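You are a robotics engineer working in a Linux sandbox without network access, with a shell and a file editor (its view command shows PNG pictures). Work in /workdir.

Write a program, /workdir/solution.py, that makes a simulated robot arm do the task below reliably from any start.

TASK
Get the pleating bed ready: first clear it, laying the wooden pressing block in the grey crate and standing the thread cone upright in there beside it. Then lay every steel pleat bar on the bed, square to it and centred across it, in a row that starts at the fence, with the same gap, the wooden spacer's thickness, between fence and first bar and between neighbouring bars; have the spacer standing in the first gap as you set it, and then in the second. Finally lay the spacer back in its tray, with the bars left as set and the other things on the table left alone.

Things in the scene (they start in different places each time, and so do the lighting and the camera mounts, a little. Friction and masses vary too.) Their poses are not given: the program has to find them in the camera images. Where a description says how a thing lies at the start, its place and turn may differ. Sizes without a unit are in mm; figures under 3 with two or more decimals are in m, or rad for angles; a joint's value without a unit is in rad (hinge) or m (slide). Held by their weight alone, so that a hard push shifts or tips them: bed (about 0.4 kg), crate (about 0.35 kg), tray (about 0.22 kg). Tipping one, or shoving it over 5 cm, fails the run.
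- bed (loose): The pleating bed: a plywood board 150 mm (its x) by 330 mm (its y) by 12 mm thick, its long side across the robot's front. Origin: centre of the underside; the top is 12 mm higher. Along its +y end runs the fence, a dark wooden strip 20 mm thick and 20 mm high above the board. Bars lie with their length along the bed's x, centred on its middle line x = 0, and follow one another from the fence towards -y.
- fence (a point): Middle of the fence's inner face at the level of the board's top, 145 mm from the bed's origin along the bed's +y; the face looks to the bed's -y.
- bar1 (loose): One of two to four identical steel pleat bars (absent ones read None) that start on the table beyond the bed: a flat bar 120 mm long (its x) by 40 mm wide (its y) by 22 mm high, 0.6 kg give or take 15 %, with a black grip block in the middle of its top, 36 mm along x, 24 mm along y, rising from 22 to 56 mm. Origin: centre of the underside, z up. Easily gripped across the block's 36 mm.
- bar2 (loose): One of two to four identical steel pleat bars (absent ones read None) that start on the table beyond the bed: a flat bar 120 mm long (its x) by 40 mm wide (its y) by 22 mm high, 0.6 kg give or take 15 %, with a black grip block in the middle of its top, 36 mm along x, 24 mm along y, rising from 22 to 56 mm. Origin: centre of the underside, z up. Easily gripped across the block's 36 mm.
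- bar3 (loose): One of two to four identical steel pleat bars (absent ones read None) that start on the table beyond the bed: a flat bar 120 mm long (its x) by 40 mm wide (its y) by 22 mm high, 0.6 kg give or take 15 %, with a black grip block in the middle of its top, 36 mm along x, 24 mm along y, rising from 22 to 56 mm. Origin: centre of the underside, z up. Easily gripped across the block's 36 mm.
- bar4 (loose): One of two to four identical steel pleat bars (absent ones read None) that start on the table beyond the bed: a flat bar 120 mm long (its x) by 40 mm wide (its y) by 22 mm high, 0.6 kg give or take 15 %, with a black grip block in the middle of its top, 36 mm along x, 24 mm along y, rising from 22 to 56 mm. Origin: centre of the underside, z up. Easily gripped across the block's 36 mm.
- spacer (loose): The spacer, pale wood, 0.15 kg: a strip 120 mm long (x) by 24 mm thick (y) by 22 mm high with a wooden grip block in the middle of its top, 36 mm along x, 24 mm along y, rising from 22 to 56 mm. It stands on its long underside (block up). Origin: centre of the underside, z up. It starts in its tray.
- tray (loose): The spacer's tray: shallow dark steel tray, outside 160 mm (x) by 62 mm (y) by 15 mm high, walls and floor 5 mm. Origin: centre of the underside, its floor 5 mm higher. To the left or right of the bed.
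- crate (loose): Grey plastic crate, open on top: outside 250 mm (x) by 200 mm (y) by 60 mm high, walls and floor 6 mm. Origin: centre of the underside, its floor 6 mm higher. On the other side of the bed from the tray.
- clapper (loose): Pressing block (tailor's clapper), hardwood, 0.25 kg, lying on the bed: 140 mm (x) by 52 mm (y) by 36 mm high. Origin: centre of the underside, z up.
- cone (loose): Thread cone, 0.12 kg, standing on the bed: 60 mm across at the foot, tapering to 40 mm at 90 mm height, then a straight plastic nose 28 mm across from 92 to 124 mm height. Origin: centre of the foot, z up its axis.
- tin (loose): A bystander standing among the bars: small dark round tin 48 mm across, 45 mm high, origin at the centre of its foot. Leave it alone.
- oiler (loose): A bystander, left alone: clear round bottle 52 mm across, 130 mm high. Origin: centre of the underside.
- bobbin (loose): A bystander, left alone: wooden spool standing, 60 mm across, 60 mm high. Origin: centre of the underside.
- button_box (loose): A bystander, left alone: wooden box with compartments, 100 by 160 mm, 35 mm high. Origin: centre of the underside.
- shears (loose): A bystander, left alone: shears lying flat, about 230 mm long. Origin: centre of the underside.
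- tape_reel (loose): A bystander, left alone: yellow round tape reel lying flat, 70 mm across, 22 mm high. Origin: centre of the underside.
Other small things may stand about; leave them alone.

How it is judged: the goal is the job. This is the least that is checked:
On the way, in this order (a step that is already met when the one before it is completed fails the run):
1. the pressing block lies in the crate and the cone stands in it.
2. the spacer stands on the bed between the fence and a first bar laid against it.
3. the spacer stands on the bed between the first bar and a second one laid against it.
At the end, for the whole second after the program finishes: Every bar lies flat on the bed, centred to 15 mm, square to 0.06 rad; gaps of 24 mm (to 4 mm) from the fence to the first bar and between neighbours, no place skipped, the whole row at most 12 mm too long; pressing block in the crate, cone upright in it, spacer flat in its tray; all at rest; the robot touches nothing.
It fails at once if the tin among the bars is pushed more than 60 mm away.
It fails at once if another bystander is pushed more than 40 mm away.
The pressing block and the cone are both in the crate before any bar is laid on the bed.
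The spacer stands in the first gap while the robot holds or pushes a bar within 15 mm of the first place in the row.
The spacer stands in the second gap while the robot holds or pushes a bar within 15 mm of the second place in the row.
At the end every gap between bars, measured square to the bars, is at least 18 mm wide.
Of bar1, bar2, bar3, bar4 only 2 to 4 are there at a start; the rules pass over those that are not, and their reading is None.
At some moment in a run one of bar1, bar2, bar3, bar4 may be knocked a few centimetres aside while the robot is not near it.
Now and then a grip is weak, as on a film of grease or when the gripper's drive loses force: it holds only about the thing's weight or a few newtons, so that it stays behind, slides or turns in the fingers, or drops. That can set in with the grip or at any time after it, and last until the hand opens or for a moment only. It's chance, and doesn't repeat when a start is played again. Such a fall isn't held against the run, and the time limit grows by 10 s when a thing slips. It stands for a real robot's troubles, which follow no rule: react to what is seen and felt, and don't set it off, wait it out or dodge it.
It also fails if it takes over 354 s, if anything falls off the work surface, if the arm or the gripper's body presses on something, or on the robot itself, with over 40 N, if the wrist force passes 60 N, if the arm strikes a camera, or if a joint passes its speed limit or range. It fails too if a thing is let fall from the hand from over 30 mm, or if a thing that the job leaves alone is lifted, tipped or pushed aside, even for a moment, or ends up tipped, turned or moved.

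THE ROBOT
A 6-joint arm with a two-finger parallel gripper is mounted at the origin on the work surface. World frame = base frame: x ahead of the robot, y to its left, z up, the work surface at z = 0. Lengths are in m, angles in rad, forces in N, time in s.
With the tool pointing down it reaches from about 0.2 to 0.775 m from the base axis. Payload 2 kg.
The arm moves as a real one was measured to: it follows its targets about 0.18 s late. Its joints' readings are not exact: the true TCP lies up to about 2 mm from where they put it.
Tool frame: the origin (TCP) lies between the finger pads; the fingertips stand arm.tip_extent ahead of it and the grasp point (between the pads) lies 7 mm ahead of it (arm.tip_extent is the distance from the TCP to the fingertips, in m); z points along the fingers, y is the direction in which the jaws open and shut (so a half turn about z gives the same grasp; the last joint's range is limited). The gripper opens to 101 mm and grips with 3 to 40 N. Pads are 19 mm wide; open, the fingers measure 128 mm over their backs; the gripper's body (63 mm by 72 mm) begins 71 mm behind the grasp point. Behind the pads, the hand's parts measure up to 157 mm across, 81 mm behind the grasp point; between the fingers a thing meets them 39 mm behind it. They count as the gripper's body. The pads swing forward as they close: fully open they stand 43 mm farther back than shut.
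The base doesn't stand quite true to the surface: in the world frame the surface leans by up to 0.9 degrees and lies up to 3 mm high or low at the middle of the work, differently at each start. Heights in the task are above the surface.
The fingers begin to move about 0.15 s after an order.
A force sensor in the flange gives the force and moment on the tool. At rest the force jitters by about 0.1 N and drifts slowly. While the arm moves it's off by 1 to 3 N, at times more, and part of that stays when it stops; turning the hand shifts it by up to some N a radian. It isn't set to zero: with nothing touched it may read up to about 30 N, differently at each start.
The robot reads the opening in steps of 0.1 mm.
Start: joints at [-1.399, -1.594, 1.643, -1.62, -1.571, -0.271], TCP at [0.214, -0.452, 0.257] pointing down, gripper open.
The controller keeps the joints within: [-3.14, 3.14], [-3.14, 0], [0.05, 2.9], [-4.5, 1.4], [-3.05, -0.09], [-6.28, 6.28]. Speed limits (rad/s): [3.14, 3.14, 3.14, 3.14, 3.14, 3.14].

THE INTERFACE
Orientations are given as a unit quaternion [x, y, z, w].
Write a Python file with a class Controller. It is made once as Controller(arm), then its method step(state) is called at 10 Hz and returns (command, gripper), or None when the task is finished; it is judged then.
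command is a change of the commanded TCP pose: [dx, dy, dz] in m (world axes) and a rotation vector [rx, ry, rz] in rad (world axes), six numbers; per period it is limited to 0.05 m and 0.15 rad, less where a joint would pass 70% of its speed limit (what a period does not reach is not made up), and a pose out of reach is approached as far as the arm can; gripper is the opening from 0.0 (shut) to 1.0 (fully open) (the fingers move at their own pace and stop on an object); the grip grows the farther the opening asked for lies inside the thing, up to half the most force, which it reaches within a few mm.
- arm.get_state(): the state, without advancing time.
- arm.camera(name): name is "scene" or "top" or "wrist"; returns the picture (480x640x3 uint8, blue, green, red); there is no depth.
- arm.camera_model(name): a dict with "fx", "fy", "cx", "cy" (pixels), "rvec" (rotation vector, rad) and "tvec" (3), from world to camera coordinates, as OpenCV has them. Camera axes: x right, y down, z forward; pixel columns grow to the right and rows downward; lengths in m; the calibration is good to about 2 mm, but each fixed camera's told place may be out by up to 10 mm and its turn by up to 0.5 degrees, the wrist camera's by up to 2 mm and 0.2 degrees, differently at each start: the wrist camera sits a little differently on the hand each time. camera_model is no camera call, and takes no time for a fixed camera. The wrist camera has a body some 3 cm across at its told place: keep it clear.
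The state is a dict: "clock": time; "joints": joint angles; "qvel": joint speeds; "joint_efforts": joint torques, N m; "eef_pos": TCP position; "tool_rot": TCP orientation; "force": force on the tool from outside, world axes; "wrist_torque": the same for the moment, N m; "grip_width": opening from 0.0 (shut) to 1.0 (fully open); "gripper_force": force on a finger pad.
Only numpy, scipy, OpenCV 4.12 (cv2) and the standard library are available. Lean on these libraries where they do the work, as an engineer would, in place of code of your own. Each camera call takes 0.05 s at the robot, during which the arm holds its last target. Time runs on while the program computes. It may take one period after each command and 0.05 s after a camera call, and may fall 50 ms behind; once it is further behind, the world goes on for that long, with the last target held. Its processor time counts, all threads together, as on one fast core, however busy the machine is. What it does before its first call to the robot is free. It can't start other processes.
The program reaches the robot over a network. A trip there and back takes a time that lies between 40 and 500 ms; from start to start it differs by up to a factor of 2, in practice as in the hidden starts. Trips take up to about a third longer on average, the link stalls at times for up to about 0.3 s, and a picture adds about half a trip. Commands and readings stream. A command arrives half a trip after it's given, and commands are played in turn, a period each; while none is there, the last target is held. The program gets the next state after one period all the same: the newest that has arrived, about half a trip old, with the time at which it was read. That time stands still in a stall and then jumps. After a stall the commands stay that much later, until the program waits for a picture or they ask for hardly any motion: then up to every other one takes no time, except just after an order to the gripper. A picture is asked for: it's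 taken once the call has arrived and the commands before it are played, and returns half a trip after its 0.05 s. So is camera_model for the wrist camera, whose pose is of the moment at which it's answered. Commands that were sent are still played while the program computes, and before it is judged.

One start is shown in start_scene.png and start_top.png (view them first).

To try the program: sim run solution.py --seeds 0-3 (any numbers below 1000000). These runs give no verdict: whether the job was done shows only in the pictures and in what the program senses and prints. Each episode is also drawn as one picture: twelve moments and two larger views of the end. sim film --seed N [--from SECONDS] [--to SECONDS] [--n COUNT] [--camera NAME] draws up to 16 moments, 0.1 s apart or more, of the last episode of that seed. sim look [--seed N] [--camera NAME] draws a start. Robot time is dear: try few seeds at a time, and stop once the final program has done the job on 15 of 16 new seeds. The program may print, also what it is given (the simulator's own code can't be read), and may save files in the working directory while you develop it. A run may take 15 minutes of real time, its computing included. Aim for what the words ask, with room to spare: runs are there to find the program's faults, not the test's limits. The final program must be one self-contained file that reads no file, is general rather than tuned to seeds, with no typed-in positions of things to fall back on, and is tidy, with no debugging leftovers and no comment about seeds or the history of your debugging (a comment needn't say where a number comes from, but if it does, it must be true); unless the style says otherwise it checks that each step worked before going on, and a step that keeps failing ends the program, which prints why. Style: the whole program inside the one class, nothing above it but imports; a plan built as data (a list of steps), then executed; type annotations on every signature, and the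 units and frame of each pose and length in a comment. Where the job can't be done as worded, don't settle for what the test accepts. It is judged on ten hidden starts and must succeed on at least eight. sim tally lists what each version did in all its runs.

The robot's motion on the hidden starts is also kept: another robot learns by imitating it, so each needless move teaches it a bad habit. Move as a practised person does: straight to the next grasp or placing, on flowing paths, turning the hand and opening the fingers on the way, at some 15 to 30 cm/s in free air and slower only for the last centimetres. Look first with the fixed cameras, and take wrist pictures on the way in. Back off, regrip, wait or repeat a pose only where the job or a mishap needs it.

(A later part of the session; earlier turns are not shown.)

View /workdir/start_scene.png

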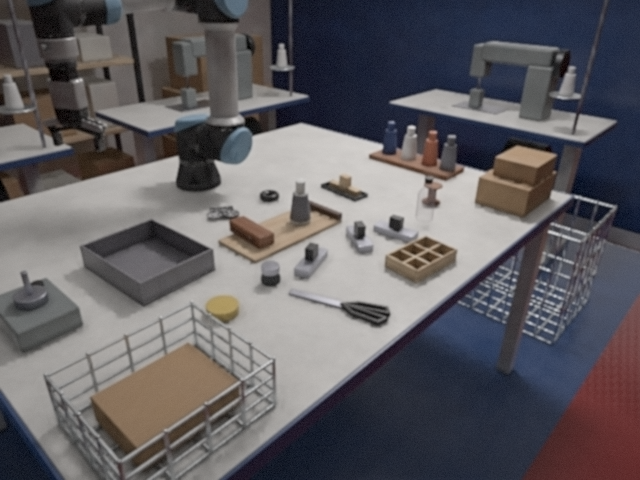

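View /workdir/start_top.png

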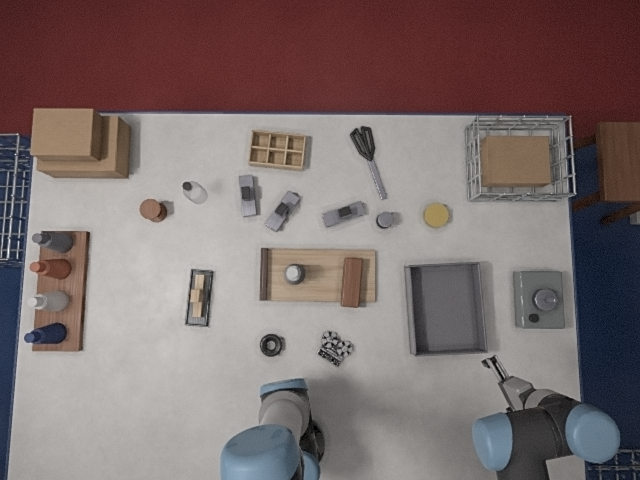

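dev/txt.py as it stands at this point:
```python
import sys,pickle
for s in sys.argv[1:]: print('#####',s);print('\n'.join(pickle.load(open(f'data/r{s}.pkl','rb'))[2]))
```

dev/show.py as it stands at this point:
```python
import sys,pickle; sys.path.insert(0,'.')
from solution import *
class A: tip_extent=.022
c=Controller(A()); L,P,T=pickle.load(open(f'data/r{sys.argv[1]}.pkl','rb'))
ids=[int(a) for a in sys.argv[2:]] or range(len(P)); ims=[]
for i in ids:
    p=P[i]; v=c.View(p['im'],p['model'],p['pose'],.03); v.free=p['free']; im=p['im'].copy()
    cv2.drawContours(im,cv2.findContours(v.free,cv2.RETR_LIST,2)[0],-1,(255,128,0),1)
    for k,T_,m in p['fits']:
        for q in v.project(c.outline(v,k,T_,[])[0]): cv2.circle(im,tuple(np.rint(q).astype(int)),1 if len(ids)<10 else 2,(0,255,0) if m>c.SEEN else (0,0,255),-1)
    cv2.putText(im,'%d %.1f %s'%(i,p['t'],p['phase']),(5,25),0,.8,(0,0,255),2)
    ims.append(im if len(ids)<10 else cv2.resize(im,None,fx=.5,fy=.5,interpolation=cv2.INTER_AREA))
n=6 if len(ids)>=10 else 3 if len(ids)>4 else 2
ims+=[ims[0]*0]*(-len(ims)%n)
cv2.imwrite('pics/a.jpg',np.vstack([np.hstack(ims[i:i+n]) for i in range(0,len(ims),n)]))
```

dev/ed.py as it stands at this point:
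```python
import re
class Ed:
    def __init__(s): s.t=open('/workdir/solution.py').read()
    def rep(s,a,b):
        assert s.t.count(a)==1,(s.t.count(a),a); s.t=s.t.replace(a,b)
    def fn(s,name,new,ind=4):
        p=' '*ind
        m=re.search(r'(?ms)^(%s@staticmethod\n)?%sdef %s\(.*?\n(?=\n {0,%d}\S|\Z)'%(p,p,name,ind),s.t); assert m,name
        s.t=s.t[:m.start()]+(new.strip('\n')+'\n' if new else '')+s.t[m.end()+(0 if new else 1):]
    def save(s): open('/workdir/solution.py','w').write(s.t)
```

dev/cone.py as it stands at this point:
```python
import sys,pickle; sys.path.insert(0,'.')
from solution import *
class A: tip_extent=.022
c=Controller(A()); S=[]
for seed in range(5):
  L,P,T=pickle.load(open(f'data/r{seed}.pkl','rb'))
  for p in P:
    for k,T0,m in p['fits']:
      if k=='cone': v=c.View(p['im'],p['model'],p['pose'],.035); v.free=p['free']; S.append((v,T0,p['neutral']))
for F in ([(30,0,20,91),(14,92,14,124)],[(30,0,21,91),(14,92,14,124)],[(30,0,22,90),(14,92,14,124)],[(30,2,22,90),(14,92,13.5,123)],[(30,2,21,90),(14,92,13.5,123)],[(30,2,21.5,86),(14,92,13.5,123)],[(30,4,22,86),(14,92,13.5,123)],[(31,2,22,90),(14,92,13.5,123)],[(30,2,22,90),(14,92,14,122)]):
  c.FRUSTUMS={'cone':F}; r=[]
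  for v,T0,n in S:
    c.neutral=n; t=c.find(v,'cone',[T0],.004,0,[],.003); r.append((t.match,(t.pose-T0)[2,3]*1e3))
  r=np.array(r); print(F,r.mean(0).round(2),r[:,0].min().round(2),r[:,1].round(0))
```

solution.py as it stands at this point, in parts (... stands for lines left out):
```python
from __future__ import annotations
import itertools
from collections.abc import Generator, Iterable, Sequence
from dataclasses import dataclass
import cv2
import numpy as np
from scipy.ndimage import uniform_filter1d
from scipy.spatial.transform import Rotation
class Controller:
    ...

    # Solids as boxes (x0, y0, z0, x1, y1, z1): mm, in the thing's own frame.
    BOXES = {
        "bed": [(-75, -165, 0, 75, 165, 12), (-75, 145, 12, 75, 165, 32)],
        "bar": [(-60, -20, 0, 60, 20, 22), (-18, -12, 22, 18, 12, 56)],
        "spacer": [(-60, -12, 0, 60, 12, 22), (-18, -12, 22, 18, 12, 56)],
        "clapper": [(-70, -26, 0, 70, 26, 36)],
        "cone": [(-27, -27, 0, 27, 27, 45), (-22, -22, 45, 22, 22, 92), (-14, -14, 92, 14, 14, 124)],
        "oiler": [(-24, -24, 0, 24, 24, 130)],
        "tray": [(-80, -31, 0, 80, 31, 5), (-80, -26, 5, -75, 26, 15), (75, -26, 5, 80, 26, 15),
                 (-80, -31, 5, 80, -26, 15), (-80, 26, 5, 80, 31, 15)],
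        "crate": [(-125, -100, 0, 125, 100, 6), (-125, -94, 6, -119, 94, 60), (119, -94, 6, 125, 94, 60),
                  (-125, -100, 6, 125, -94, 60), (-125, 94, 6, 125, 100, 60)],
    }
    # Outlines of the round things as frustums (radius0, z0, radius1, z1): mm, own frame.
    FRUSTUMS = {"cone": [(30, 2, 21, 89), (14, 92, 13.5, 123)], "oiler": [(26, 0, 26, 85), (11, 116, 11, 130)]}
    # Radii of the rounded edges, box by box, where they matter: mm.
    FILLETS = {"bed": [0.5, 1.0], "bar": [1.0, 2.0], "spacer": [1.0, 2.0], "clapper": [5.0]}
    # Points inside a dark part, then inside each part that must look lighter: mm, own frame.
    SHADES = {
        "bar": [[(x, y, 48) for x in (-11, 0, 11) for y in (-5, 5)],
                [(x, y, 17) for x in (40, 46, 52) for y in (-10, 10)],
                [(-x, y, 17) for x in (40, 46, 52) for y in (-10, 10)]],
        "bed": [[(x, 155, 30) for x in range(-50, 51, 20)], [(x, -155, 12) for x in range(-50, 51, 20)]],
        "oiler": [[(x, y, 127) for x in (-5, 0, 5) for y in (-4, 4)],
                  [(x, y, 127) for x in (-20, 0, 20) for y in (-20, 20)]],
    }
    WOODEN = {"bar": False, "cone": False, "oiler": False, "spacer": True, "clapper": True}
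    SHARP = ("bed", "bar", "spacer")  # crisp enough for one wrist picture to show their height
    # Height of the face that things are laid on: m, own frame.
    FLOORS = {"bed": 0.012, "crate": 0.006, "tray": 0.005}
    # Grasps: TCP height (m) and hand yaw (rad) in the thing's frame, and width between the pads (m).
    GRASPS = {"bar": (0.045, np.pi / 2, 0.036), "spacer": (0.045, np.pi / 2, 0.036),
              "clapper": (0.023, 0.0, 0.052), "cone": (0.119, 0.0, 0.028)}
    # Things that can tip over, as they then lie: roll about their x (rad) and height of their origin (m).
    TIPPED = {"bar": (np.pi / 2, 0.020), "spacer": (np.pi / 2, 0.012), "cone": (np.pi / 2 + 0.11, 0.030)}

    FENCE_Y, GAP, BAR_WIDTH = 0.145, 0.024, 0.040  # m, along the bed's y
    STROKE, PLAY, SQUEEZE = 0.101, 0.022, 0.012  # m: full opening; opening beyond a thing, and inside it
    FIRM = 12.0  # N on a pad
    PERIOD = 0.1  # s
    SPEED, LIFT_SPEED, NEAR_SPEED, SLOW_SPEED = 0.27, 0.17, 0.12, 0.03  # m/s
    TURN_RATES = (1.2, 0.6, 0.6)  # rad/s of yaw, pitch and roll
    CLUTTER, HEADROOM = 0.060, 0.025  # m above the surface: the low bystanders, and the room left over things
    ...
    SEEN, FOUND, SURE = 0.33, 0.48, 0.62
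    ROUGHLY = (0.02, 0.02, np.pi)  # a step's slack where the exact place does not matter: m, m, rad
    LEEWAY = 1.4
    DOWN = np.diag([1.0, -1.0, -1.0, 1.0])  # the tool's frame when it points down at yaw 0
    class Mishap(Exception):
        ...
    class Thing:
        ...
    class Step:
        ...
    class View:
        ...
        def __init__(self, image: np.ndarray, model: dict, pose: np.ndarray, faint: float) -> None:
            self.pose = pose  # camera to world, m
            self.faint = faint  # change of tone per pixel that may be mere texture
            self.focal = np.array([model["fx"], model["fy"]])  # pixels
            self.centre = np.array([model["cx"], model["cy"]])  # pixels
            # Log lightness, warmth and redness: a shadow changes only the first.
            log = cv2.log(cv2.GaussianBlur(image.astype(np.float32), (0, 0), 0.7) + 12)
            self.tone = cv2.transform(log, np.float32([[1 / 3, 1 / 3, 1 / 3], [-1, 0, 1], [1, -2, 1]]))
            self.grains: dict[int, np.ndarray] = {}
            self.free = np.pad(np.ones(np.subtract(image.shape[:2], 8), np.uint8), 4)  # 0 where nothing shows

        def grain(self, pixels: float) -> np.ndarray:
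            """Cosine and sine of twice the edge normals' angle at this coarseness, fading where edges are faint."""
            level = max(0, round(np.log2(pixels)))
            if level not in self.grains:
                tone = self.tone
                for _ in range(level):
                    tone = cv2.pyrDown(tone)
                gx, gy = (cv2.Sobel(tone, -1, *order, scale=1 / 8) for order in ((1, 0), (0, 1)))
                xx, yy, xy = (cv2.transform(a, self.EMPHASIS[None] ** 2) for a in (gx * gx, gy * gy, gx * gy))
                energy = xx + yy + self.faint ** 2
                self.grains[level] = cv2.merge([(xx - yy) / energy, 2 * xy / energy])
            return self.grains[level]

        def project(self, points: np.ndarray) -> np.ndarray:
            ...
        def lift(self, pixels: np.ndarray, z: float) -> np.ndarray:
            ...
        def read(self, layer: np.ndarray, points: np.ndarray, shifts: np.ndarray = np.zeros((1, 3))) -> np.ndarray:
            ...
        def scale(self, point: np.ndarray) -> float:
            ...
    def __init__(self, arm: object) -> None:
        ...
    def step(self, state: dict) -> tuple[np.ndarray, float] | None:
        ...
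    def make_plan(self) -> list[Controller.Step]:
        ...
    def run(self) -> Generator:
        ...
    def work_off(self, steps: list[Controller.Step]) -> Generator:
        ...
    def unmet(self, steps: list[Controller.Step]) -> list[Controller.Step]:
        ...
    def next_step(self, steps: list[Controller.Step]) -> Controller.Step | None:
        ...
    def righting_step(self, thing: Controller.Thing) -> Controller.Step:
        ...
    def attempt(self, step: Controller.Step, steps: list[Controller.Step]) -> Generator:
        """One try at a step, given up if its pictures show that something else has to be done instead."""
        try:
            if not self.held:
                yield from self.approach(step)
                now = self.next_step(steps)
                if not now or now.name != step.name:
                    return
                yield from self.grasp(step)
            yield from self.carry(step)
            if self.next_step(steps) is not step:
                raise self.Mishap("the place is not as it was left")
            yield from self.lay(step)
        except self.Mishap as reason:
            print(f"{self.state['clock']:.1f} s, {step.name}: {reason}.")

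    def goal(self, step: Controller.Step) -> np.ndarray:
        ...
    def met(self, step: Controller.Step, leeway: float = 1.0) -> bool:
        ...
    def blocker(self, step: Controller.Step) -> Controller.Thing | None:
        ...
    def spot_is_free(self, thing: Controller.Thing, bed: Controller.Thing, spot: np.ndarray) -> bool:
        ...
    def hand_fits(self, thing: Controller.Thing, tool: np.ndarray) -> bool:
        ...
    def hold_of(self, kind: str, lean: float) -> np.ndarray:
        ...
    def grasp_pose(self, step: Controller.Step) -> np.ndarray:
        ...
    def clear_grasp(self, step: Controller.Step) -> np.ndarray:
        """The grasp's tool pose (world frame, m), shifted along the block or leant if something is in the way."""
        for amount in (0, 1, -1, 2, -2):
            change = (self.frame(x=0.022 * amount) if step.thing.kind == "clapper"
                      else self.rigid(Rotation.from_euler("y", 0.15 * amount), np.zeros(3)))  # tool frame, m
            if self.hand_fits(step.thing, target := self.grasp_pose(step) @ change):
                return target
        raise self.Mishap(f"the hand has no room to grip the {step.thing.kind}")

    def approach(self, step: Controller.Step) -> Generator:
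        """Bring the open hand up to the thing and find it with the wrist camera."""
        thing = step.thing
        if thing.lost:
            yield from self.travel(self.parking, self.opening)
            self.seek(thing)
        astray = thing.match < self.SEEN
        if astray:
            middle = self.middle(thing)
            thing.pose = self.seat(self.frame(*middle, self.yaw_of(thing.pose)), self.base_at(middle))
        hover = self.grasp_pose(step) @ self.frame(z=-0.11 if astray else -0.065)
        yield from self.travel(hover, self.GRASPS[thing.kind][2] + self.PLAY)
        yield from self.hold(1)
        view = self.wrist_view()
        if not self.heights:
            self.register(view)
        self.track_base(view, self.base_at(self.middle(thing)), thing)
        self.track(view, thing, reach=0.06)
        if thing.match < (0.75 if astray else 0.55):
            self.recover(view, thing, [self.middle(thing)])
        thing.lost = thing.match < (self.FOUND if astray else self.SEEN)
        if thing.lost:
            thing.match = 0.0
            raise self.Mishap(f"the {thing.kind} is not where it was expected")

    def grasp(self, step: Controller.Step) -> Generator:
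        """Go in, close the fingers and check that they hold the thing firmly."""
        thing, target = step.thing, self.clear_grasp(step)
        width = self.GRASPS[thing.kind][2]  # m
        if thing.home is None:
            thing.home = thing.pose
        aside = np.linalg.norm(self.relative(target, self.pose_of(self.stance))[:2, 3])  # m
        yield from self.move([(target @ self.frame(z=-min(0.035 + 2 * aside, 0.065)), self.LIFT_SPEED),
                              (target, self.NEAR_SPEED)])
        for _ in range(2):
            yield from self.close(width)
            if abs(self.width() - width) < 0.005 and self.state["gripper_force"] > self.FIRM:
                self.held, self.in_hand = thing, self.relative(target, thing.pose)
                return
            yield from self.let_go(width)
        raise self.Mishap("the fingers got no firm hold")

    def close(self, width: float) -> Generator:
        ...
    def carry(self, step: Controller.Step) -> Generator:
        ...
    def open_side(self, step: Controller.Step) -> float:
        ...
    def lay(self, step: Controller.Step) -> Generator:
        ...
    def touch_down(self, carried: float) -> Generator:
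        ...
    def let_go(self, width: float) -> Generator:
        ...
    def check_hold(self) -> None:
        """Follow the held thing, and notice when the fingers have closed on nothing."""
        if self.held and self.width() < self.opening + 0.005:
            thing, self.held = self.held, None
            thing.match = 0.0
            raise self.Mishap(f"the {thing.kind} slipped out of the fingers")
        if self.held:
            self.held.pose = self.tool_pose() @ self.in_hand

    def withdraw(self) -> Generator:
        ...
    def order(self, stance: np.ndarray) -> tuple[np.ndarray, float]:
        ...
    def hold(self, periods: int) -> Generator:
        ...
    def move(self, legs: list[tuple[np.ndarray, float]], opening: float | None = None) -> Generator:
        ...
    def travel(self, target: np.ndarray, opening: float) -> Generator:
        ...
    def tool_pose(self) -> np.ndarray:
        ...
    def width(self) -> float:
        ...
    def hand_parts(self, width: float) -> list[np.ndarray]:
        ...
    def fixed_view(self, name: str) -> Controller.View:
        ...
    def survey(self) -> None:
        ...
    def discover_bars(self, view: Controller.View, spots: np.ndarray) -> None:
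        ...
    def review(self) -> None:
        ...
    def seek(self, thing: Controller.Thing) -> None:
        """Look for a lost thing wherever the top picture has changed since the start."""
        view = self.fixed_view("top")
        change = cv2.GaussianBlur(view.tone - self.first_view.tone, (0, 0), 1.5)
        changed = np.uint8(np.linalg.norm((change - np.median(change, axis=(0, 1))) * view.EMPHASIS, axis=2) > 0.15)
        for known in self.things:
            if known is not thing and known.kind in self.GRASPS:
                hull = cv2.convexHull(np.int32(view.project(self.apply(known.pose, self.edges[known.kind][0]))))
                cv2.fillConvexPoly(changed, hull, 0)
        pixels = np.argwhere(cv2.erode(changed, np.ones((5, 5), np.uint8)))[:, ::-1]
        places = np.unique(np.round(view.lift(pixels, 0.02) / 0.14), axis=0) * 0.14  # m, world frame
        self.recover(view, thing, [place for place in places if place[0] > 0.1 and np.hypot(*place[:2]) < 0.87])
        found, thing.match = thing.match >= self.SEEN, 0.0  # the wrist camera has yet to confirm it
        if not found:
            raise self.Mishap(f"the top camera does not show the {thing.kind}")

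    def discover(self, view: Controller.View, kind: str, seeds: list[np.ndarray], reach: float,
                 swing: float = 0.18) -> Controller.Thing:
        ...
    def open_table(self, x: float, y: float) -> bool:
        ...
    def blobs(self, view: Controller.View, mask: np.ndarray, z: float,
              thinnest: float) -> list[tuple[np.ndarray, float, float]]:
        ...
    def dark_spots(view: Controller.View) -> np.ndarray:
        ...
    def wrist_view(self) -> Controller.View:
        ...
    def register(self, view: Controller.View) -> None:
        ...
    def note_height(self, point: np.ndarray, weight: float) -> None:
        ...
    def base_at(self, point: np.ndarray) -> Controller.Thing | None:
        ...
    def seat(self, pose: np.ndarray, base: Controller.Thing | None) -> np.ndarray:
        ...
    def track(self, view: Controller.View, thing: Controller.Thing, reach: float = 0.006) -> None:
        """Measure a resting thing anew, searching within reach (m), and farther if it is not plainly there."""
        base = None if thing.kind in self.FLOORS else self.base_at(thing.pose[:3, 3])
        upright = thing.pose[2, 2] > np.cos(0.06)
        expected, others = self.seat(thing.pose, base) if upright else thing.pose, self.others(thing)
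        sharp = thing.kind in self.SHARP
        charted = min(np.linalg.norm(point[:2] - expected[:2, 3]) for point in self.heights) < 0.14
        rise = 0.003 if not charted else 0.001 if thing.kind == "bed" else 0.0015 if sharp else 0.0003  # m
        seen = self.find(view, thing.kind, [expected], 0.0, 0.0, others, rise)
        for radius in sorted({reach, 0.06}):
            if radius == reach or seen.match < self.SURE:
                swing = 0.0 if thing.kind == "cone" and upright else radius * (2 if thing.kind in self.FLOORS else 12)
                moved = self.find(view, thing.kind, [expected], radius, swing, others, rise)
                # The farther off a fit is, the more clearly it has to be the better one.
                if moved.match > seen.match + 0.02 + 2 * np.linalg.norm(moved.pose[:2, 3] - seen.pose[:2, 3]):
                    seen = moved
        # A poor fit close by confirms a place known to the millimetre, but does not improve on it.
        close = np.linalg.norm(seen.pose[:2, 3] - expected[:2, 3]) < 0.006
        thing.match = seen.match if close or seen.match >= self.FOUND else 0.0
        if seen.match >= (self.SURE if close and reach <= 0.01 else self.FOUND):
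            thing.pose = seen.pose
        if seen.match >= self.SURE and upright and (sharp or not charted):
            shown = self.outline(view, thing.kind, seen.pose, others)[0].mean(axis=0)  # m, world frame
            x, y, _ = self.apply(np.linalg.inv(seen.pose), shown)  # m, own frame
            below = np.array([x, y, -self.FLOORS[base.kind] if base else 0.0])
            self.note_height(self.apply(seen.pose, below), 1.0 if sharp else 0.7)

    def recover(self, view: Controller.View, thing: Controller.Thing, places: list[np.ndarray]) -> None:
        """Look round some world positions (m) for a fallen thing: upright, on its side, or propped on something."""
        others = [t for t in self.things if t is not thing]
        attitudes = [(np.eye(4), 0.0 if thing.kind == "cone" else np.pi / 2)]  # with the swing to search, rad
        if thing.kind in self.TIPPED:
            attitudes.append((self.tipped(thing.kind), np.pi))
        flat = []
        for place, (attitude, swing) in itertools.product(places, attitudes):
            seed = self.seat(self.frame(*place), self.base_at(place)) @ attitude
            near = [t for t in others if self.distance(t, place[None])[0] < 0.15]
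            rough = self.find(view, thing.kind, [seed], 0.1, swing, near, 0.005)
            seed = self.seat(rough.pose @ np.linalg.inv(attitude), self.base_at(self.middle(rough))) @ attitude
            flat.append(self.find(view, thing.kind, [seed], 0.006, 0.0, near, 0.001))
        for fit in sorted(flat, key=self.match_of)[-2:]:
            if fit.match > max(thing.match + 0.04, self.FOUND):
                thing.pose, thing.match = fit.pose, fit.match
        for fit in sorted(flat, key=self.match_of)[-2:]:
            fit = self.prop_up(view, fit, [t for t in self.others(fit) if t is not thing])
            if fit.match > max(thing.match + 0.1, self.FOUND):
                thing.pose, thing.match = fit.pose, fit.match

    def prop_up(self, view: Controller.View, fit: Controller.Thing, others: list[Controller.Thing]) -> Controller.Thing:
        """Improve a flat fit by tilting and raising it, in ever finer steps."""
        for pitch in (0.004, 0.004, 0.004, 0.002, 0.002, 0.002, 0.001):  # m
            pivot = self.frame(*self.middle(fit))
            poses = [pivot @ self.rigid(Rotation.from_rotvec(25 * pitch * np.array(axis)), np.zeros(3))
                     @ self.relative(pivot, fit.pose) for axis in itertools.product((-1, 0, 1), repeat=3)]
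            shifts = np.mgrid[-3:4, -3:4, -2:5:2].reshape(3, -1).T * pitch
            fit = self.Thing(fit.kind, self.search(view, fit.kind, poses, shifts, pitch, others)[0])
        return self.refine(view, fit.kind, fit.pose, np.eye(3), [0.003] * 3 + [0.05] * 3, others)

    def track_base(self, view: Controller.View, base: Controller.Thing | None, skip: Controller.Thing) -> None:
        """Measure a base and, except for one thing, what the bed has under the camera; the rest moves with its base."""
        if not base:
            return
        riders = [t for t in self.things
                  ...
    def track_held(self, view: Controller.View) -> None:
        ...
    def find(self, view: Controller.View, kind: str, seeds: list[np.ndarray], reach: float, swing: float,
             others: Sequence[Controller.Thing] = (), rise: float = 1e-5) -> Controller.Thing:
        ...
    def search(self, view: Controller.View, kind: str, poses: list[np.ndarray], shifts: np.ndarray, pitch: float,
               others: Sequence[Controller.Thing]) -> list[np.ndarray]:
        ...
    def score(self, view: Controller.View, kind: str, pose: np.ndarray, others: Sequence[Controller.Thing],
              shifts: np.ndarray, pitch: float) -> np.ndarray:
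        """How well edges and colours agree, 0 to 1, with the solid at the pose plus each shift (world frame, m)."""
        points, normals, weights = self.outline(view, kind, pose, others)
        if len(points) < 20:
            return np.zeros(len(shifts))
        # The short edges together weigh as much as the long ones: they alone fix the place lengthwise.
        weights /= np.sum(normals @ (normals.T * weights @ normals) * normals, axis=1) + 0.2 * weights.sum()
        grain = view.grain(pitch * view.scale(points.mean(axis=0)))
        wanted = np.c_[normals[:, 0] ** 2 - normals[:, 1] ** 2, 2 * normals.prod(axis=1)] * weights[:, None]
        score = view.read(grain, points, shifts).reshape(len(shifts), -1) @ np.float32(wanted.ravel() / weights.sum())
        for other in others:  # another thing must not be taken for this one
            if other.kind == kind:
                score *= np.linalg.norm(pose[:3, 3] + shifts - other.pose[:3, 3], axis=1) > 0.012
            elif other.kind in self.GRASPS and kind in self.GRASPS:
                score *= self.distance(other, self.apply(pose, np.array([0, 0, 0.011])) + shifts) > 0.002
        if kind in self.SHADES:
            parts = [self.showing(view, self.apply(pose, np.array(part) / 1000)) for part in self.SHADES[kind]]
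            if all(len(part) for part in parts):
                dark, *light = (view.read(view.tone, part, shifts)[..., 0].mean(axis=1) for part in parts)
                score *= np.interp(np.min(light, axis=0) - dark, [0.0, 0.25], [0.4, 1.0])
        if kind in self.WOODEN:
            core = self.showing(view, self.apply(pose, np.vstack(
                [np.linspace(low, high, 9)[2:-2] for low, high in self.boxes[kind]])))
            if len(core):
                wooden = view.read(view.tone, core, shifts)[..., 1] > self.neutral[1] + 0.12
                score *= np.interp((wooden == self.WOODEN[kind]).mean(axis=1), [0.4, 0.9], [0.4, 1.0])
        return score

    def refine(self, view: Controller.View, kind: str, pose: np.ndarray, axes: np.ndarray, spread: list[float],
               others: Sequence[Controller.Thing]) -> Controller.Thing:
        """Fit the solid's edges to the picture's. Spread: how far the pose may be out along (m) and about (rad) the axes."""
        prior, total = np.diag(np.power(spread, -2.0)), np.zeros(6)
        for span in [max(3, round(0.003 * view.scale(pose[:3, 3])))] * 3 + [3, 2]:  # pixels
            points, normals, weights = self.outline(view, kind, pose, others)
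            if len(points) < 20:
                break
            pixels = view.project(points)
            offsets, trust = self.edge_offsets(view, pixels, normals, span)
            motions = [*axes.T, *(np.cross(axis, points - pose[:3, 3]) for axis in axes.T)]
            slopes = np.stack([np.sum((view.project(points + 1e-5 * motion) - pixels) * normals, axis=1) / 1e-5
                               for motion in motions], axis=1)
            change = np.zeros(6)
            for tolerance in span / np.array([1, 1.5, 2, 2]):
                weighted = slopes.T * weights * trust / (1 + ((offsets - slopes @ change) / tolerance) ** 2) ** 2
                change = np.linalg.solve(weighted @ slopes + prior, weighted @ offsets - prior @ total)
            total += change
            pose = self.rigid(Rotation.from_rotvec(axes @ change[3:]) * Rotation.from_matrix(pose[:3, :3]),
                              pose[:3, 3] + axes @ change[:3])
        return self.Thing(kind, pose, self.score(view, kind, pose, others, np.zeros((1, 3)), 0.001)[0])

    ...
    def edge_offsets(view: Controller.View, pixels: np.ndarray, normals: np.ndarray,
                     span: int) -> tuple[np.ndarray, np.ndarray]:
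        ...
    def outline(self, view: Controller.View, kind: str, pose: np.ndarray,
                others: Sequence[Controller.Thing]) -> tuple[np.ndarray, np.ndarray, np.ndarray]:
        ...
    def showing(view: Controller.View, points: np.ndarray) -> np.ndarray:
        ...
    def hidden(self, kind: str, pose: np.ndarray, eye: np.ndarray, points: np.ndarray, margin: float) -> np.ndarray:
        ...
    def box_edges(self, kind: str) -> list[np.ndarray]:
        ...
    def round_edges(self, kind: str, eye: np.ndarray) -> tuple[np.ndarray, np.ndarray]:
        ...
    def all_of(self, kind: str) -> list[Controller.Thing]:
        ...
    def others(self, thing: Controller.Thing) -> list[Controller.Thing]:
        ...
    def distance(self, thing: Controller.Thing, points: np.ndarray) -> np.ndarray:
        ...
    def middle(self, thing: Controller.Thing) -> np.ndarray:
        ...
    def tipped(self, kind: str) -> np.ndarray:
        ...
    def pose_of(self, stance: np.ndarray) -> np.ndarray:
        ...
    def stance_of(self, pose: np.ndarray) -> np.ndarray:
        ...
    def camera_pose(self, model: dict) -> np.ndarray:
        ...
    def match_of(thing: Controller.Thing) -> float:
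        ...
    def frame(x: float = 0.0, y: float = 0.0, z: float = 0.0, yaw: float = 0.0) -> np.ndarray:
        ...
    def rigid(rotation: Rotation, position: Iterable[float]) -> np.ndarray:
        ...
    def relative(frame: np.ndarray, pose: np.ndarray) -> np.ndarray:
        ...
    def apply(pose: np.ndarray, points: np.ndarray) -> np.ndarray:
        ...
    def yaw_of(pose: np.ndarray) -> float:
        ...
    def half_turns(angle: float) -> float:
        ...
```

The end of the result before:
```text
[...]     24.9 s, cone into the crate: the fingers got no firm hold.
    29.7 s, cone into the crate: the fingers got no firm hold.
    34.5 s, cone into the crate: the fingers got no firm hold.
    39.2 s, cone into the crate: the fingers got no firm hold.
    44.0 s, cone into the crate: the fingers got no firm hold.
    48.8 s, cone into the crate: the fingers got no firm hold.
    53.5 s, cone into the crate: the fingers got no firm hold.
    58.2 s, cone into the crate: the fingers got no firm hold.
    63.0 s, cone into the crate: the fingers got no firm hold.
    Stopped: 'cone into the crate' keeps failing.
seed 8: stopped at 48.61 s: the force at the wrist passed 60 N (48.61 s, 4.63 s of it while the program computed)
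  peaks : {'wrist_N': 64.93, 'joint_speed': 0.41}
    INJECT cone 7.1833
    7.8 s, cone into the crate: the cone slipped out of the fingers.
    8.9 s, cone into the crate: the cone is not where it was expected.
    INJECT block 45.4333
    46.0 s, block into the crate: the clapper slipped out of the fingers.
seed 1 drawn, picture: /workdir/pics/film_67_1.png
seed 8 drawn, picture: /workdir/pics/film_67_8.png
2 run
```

```bash
cd /workdir; python3 dev/txt.py 1 | head -22;  python3 dev/txt.py 8; python3 dev/show.py 1 3 4 5 6; cp pics/a.jpg pics/b.jpg; python3 dev/show.py 8
```

View /workdir/pics/b.jpg

View /workdir/pics/a.jpg

View /workdir/pics/film_67_8.png

```text
##### 1
0.0 == cone into the crate lag 0.36 [0. 0. 0.]
4.5    track bed 0.90 [-0.  0. -0.] -0.000 cpu 0.02
4.5    track cone 0.73 [-1.1 -2.1  0. ] 0.000 cpu 0.02
7.7    result [178.7 255.7  79.1] 0.000
7.7 == cone into the crate lag 0.36 [-0. -0. -0.]
8.8    track cone -0.02 [0. 0. 0.] -0.000 cpu 0.02
8.8    RECOVER cone -0.02->-0.02 [ 448.3 -156.8   -0. ] tilt 0.00 cpu 0.52
8.8    result [178.7 255.7  -6. ] -0.000
8.8 == cone into the crate lag 0.36 [-0. -0. -0.]
11.1    RECOVER cone 0.00->0.72 [2.656e+02 8.220e+01 2.000e-01] tilt 0.25 cpu 2.27
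16.3    track cone 0.00 [ 0.  0. -0.] -0.000 cpu 0.02
16.3    RECOVER cone 0.00->0.73 [280.9  77.7  51.8] tilt 0.22 cpu 0.45
20.3    result [  7.2 487.2  45.8] 0.002
20.3 == cone into the crate lag 0.36 [-0. -0. -0.]
21.4    track cone 0.61 [ 36.6 -11.6  14.3] 0.448 cpu 0.09
24.9    result [ 46.  475.6  51.6] -0.019
24.9 == cone into the crate lag 0.36 [-0. -0. -0.]
25.9    track cone 0.54 [12.4  8.1  1.8] 0.038 cpu 0.09
25.9    RECOVER cone 0.54->0.54 [332.3  73.1  56.1] tilt 0.22 cpu 0.46
29.7    result [ 58.5 483.5  50.1] -0.020
29.7 == cone into the crate lag 0.36 [-0. -0. -0.]
##### 8
0.0 == cone into the crate lag 0.40 [0. 0. 0.]
4.7    track bed 0.79 [-0.  -0.  -0.1] 0.000 cpu 0.03
4.7    track cone 0.73 [-1.5  0.  -0. ] -0.000 cpu 0.02
7.8    result [ 119.7 -300.1   79. ] -0.000
7.8 == cone into the crate lag 0.40 [-0.1  0.2 -2.1]
8.9    track bed 0.76 [-2.8 -6.3  1.5] -0.007 cpu 0.02
8.9    track clapper 0.84 [ 0.8  0.7 -0. ] 0.041 cpu 0.02
8.9    track cone -0.00 [0. 0. 0.] -0.000 cpu 0.02
8.9    RECOVER cone -0.00->-0.00 [486.6 182.7   9.9] tilt 0.00 cpu 0.50
8.9    result [ 119.7 -300.1    5.9] 0.000
8.9 == cone into the crate lag 0.40 [-1.5  2.7 -1.2]
12.5    RECOVER cone 0.00->0.59 [519.1  72.1  41.3] tilt 1.68 cpu 1.23
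16.8    track bed 0.69 [ 2.9  6.5 -1.3] 0.005 cpu 0.03
16.8    track cone 0.00 [ 0. -0.  0.] -0.000 cpu 0.02
16.8    RECOVER cone 0.00->0.69 [522.8  69.7  52.5] tilt 1.71 cpu 0.47
16.8    result [ 159.8 -411.7   48.6] 0.520
16.8 == turn the cone upright lag 0.40 [-1.6  2.9 -1.3]
20.7    track bed 0.78 [ 2.6 -0.6 -0.7] -0.001 cpu 0.02
20.7    track cone 0.57 [-3.7  1.1  7.8] 0.000 cpu 0.09
27.0    held cone 0.57 [-0.5 -8.6 -4.8] [-0.001  0.004  0.003] settle 0.0 cpu 0.06
28.4    touch after -0.5
29.0    track cone 0.43 [0. 0. 0.] -0.000 cpu 0.03
29.0    result [0. 0. 0.] 0.000
29.0 == cone into the crate lag 0.40 [-1.9  4.1 -1.4]
31.9    track bed 0.76 [2.6 3.  0. ] -0.006 cpu 0.02
31.9    track cone 0.66 [-1.7 -1.7  0.1] -0.001 cpu 0.02
36.7    held cone 0.66 [-0.8 -0.2  0. ] [ 0.     0.001 -0.03 ] settle 0.0 cpu 0.07
36.7    track crate 0.79 [-3.7 -5.5  1.9] -0.010 cpu 0.03
39.7    touch after 5.8
40.4    track crate 0.70 [-1.2  0.1 -1.5] -0.004 cpu 0.02
40.4    track cone 0.56 [ 0. -0.  0.] -0.000 cpu 0.03
40.4    result [ 1.  -0.4  1.7] 0.004
40.4 == block into the crate lag 0.40 [-1.2  1.3 -1.5]
43.1    track bed 0.87 [-0.3  2.8 -0.1] -0.000 cpu 0.02
43.1    track clapper 0.79 [ 2.1  4.6 -0.2] 0.009 cpu 0.06
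46.0    result [  38.6 -121.1   79.6] 0.252
46.0 == block into the crate lag 0.40 [-1.2  1.3 -1.5]
47.2    track bed 0.88 [-1.1 -1.1  1.1] 0.003 cpu 0.02
47.2    track clapper 0.51 [ 18.8 -22.6   1.2] -0.150 cpu 0.07
47.2    RECOVER clapper 0.51->0.61 [522.7 279.6  13.4] tilt 0.16 cpu 0.28
```

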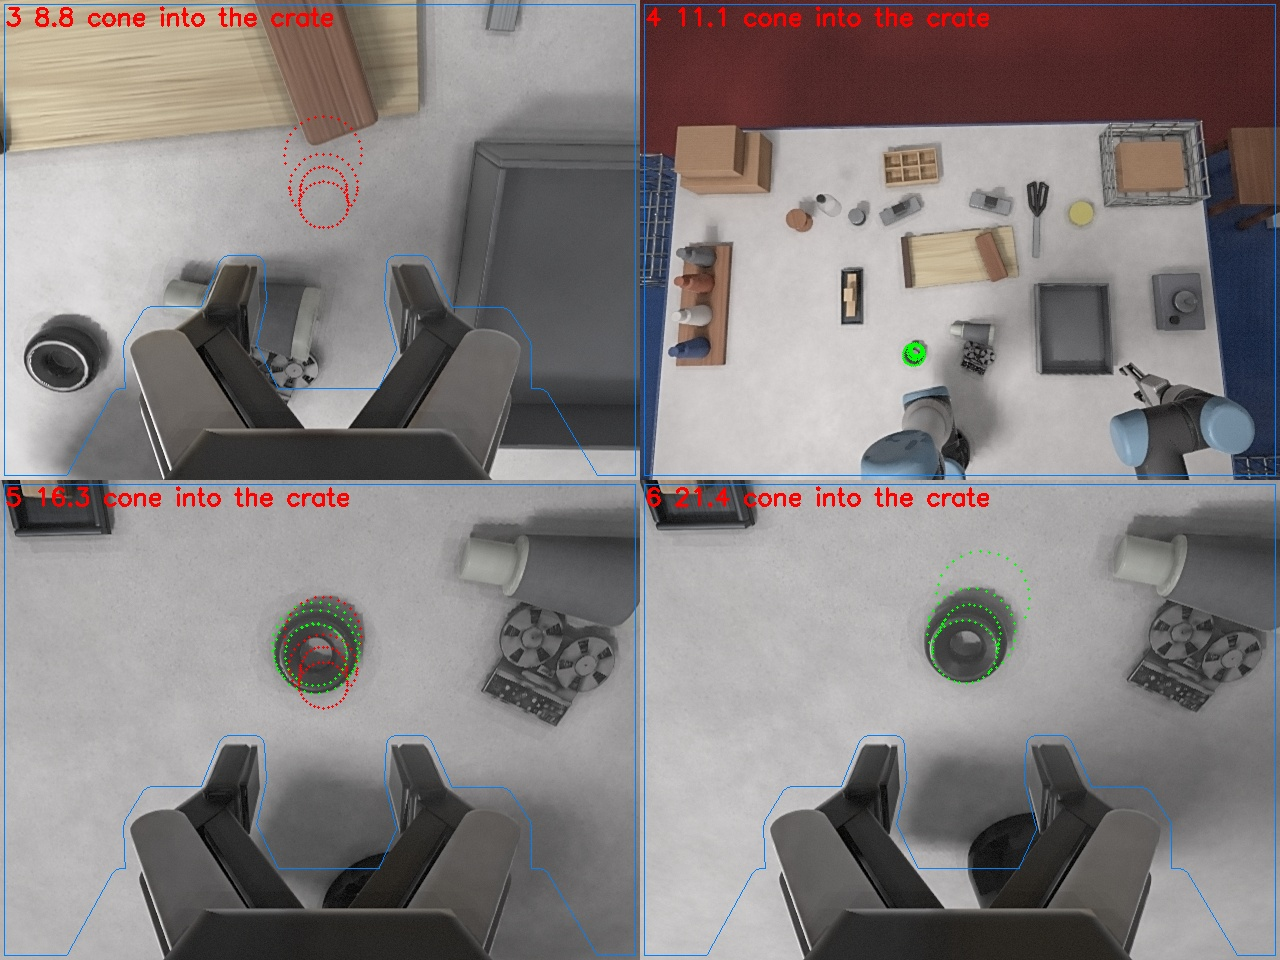

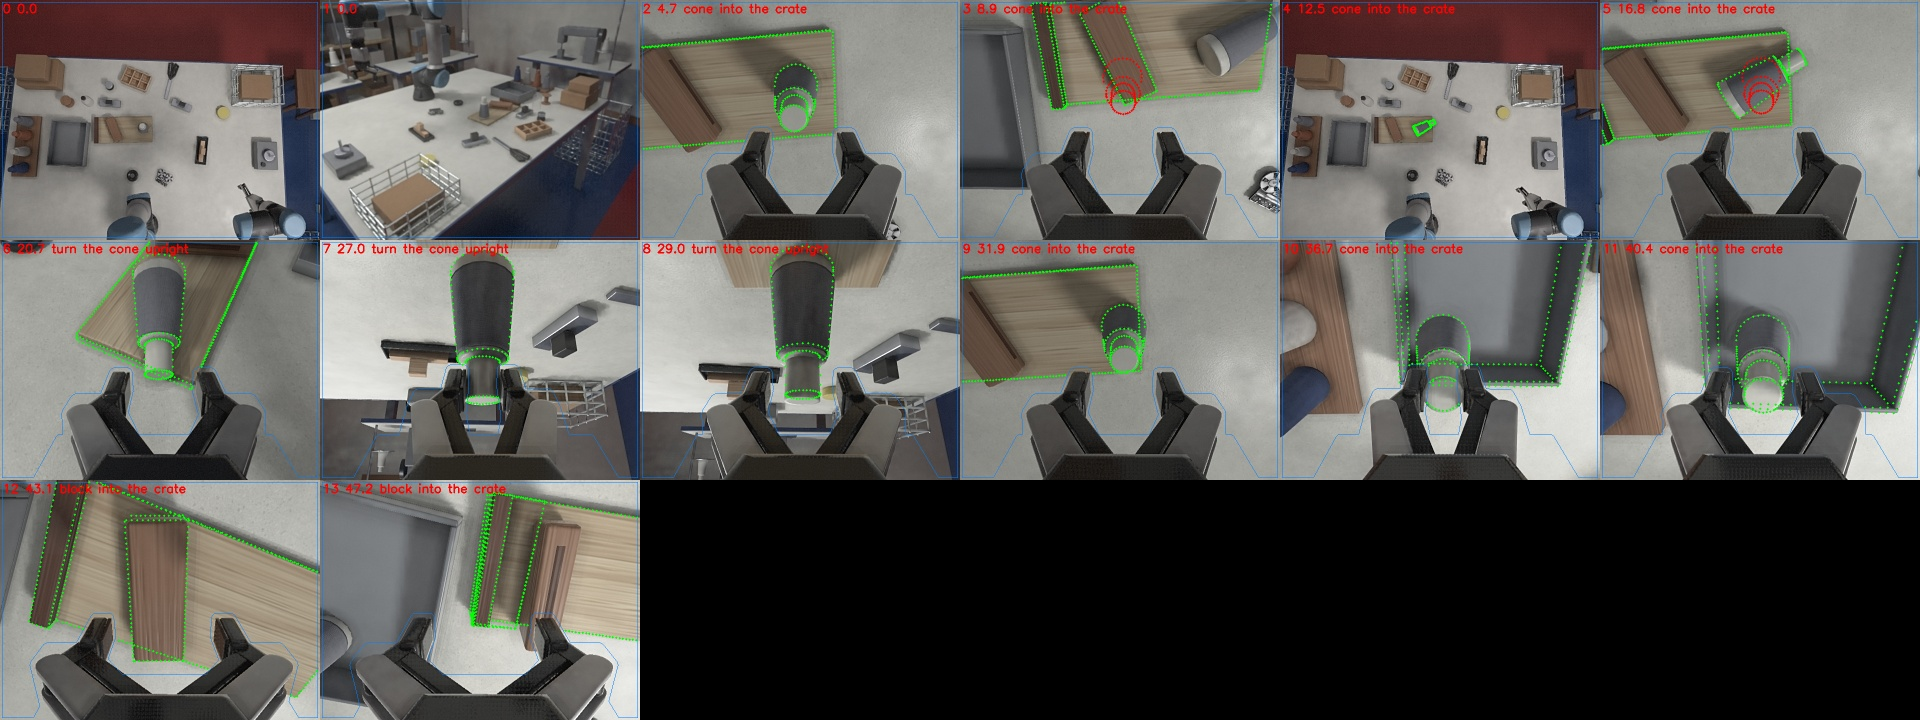

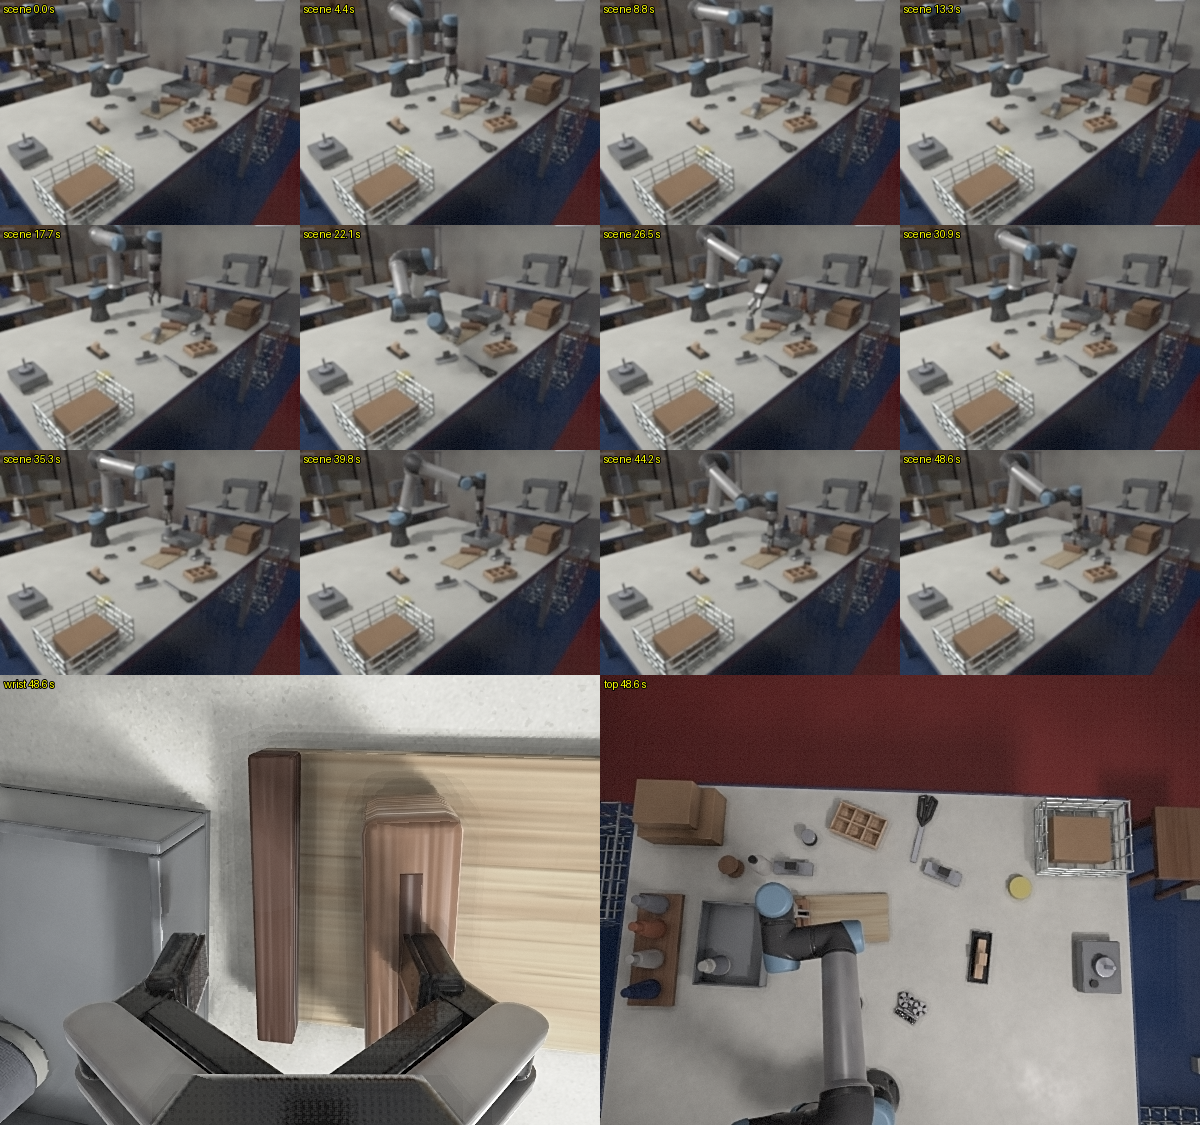

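```bash
cd /workdir; cp data/r8.pkl data/i8.pkl; cp data/r1.pkl data/i1.pkl; cat > dev/e9.py <<'E'
from ed import Ed
e=Ed()
e.rep('''        "cone": [(-27''','''        "clapper on edge": [(-70, -18, 0, 70, 18, 52)],
        "cone": [(-27''')
e.rep('"clapper": [5.0]}','"clapper": [5.0], "clapper on edge": [5.0]}')
e.rep('"clapper": True}','"clapper": True, "clapper on edge": True}')
e.rep('"cone": (0.119, 0.0, 0.028)}','"clapper on edge": (0.035, 0.0, 0.036), "cone": (0.119, 0.0, 0.028)}')
e.rep('''        "oiler": [[(x, y, 127)''','''        "cone": [[(x, y, 25) for x in (-17, 17) for y in (-17, 17)], [(x, y, 119) for x in (-5, 5) for y in (-5, 5)]],
        "oiler": [[(x, y, 127)''')
e.rep('''if step.thing.kind == "clapper"''','''if step.thing.kind.startswith("clapper")''')
e.rep("# 0 where nothing shows\n","# 0 where nothing shows\n            self.live = self.free  # 0 where edges are not to count\n")
e.rep("                self.grains[level] = cv2.merge([(xx - yy) / energy, 2 * xy / energy])","                gain = self.live[::2 ** level, ::2 ** level] / (xx + yy + self.faint ** 2)\n                self.grains[level] = cv2.merge([(xx - yy) * gain, 2 * xy * gain])")
e.rep("                energy = xx + yy + self.faint ** 2\n","")
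e.rep('''        points, normals, weights = self.outline(view, kind, pose, others)
        if len(points) < 20:
            return np''','''        # What hides the solid at this pose says nothing about shifts that go far.
        points, normals, weights = self.outline(view, kind, pose, others if np.abs(shifts).max() < 0.02 else [])
        if len(points) < 20:
            return np''')
e.rep("        places = np.unique(","        view.live = cv2.dilate(changed, np.ones((5, 5), np.uint8))\n        places = np.unique(")
e.fn('recover','''
    def recover(self, view: Controller.View, thing: Controller.Thing, places: list[np.ndarray]) -> None:
        """Look round some world positions (m) for a fallen thing: upright, on its side, or propped on something."""
        others = [t for t in self.things if t is not thing]
        kinds = [kind for kind in self.GRASPS if kind.split()[0] == thing.kind.split()[0]]
        # The ways it can lie: as what solid, in what pose on the ground (m), and the swing to search (rad).
        ways = [(kind, np.eye(4), 0.0 if kind == "cone" else np.pi / 2) for kind in kinds]
        ways += [(kind, self.tipped(kind), np.pi) for kind in kinds if kind in self.TIPPED]
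        fits = []
        for place, (kind, attitude, swing) in itertools.product(places, ways):
            near = [t for t in others if self.distance(t, place[None])[0] < 0.15]
            seed = self.seat(self.frame(*place), self.base_at(place)) @ attitude
            rough = self.find(view, kind, [seed], 0.1, swing, near, 0.005)
            seed = self.seat(rough.pose @ np.linalg.inv(attitude), self.base_at(self.middle(rough))) @ attitude
            fits.append(self.find(view, kind, [seed], 0.008, 0.0, near, 0.0005))
        for flat in sorted(fits, key=self.match_of)[-2:]:
            fits.append(self.prop_up(view, flat, [t for t in self.others(flat) if t is not thing]))
            fits[-1].match -= 0.1  # its extra freedom flatters it
        for fit in fits:
            if fit.match > max(thing.match + 0.02, self.FOUND) and self.plausible(view, fit, others):
                thing.kind, thing.pose, thing.match = fit.kind, fit.pose, fit.match

    def plausible(self, view: Controller.View, fit: Controller.Thing, others: list[Controller.Thing]) -> bool:
        """Whether a fit is mostly in view, rests on something, and is not sunk into the bed, crate or tray."""
        points = self.apply(fit.pose, self.edges[fit.kind][0])
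        ground = np.min(points[:, 2] - np.c_[points[:, :2], np.ones(len(points))] @ self.surface)  # m
        gaps = {t: self.distance(t, points).min() for t in others}  # m
        sunk = min([ground] + [self.distance(fit, self.apply(t.pose, self.edges[t.kind][0])).min()
                               for t in others if t.kind in self.FLOORS])  # m
        return len(self.showing(view, points)) > 0.5 * len(points) and min(ground, *gaps.values()) < 0.007 and sunk > -0.007
''')
e.rep("        thing.match = seen.match if close or seen.match >= self.FOUND else 0.0\n        if seen.match >= (","        elsewhere = seen.match >= self.FOUND and (thing.kind in self.FLOORS or self.plausible(view, seen, others))\n        thing.match = seen.match if close or elsewhere else 0.0\n        if thing.match >= (")
e.rep("min(ground, *gaps.values())","min([ground] + gaps)")
e.rep("gaps = {t: self.distance(t, points).min() for t in others}","gaps = [self.distance(t, points).min() for t in others]")
e.rep("        if seen.match >= self.SURE and upright and","        if thing.match >= self.SURE and upright and")
e.rep('''        if self.held:
            self.held.pose''','''        if self.held and self.state["gripper_force"] > 0.1:
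            self.held.pose''')
e.rep('''            yield from self.let_go(width)
        raise self.Mishap("the fingers got no firm hold")''','''            thing.lost = self.width() < self.opening + 0.003
            yield from self.let_go(width)
            if thing.lost:
                break
        thing.match = 0.0
        raise self.Mishap("the fingers got no firm hold")''')
e.rep("self.frame(z=-0.11 if astray else -0.065)","(self.frame(x=-0.03, z=-0.11) if astray else self.frame(z=-0.065))")
e.rep('''            raise self.Mishap(f"the {thing.kind} is not where it was expected")
''','''            raise self.Mishap(f"the {thing.kind} is not where it was expected")
        # The camera's own offset on the hand turns with it, so a big turn calls for a new picture.
        return abs(self.half_turns(self.yaw_of(thing.pose) - yaw)) < 0.8 or thing.kind == "cone"
''')
e.rep("        hover = self.grasp_pose(step) @ (","        yaw = self.yaw_of(thing.pose)\n        hover = self.grasp_pose(step) @ (")
e.t=e.t.replace('''        # The camera's own offset on the hand turns with it, so a big turn calls for a new picture.
        return abs(self.half_turns(self.yaw_of(thing.pose) - yaw)) < 0.8 or thing.kind == "cone"
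''','').replace("        yaw = self.yaw_of(thing.pose)\n        hover = self.grasp_pose","        hover = self.grasp_pose")
e.rep('''                if not now or now.name != step.name:
''','''                if not now or now.name != step.name or not self.lined_up(step):
''')
e.rep('''    def approach(self''','''    def lined_up(self, step: Controller.Step) -> bool:
        """Whether the hand can go straight in from where it took its picture."""
        offset = self.relative(self.grasp_pose(step), self.pose_of(self.stance))  # m, frame of the grasp
        return np.linalg.norm(offset[:2, 3]) < 0.08 and Rotation.from_matrix(offset[:3, :3]).magnitude() < 0.8

    def approach(self''')
e.save()
E
(cd dev; python3 e9.py); cat > dev/cone.py <<'E'
import sys,pickle; sys.path.insert(0,'.')
from solution import *
class A: tip_extent=.022
c=Controller(A()); S=[]
for f in ('b0','b2','b3','b4','b5','b6','b37','b42','i8'):
  L,P,T=pickle.load(open(f'data/{f}.pkl','rb'))
  for p in P[:12]:
    for k,T0,m in p['fits']:
      if k=='cone' and m>.3 and p['pose'][2,3]<1: v=c.View(p['im'],p['model'],p['pose'],.035); v.free=v.live=p['free']; S.append((v,T0,p['neutral']))
np.set_printoptions(linewidth=200)
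for F in ([(30,2,21,89),(14,92,13.5,123)],[(30,0,22,88),(14,92,14,124)],[(31,2,22,88),(14,92,14,123)],[(30,0,30,10),(30,12,22,88),(14,92,14,123)],[(30,1,23,86),(14,92,14,123)],[(30,1,22.5,90),(14,92,14,123)],[(31,1,21,91),(14,92,14,123)]):
  c.FRUSTUMS={'cone':F}; r=[]
  for v,T0,n in S:
    c.neutral=n; t=c.find(v,'cone',[T0],.004,0,[],.003); r.append((t.match,(t.pose-T0)[2,3]*1e3))
  r=np.array(r); print(F,r[:-8].mean(0).round(2),r[:-8,0].min().round(2),r[-7:-3].T.round(2).tolist())
cv2.imwrite('pics/b.jpg',np.hstack([P[6]['im'][:400,170:470],P[8]['im'][:400,170:470],P[5]['im'][:400,170:470]]))
E
python3 dev/cone.py
```

View /workdir/pics/b.jpg

```text
[(30, 2, 21, 89), (14, 92, 13.5, 123)] [0.66 1.44] 0.54 [[0.68, 0.65, 0.67, 0.64], [0.26, -7.21, 1.27, 5.09]]
[(30, 0, 22, 88), (14, 92, 14, 124)] [ 0.65 -4.1 ] 0.54 [[0.64, 0.7, 0.73, 0.67], [-10.57, -10.87, -1.69, 3.18]]
[(31, 2, 22, 88), (14, 92, 14, 123)] [ 0.67 -3.74] 0.55 [[0.66, 0.69, 0.69, 0.63], [-6.77, -9.46, -0.24, 2.98]]
[(30, 0, 30, 10), (30, 12, 22, 88), (14, 92, 14, 123)] [0.67 0.15] 0.51 [[0.62, 0.71, 0.73, 0.67], [-6.93, -10.92, -0.42, 3.85]]
[(30, 1, 23, 86), (14, 92, 14, 123)] [ 0.6  -3.06] 0.45 [[0.69, 0.67, 0.64, 0.57], [-3.28, -9.25, 0.67, 4.49]]
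[(30, 1, 22.5, 90), (14, 92, 14, 123)] [ 0.63 -2.66] 0.49 [[0.63, 0.61, 0.62, 0.56], [-4.02, -8.86, 0.04, 4.57]]
[(31, 1, 21, 91), (14, 92, 14, 123)] [ 0.66 -1.18] 0.5 [[0.63, 0.62, 0.6, 0.57], [-7.59, -9.9, 0.45, 4.25]]
```

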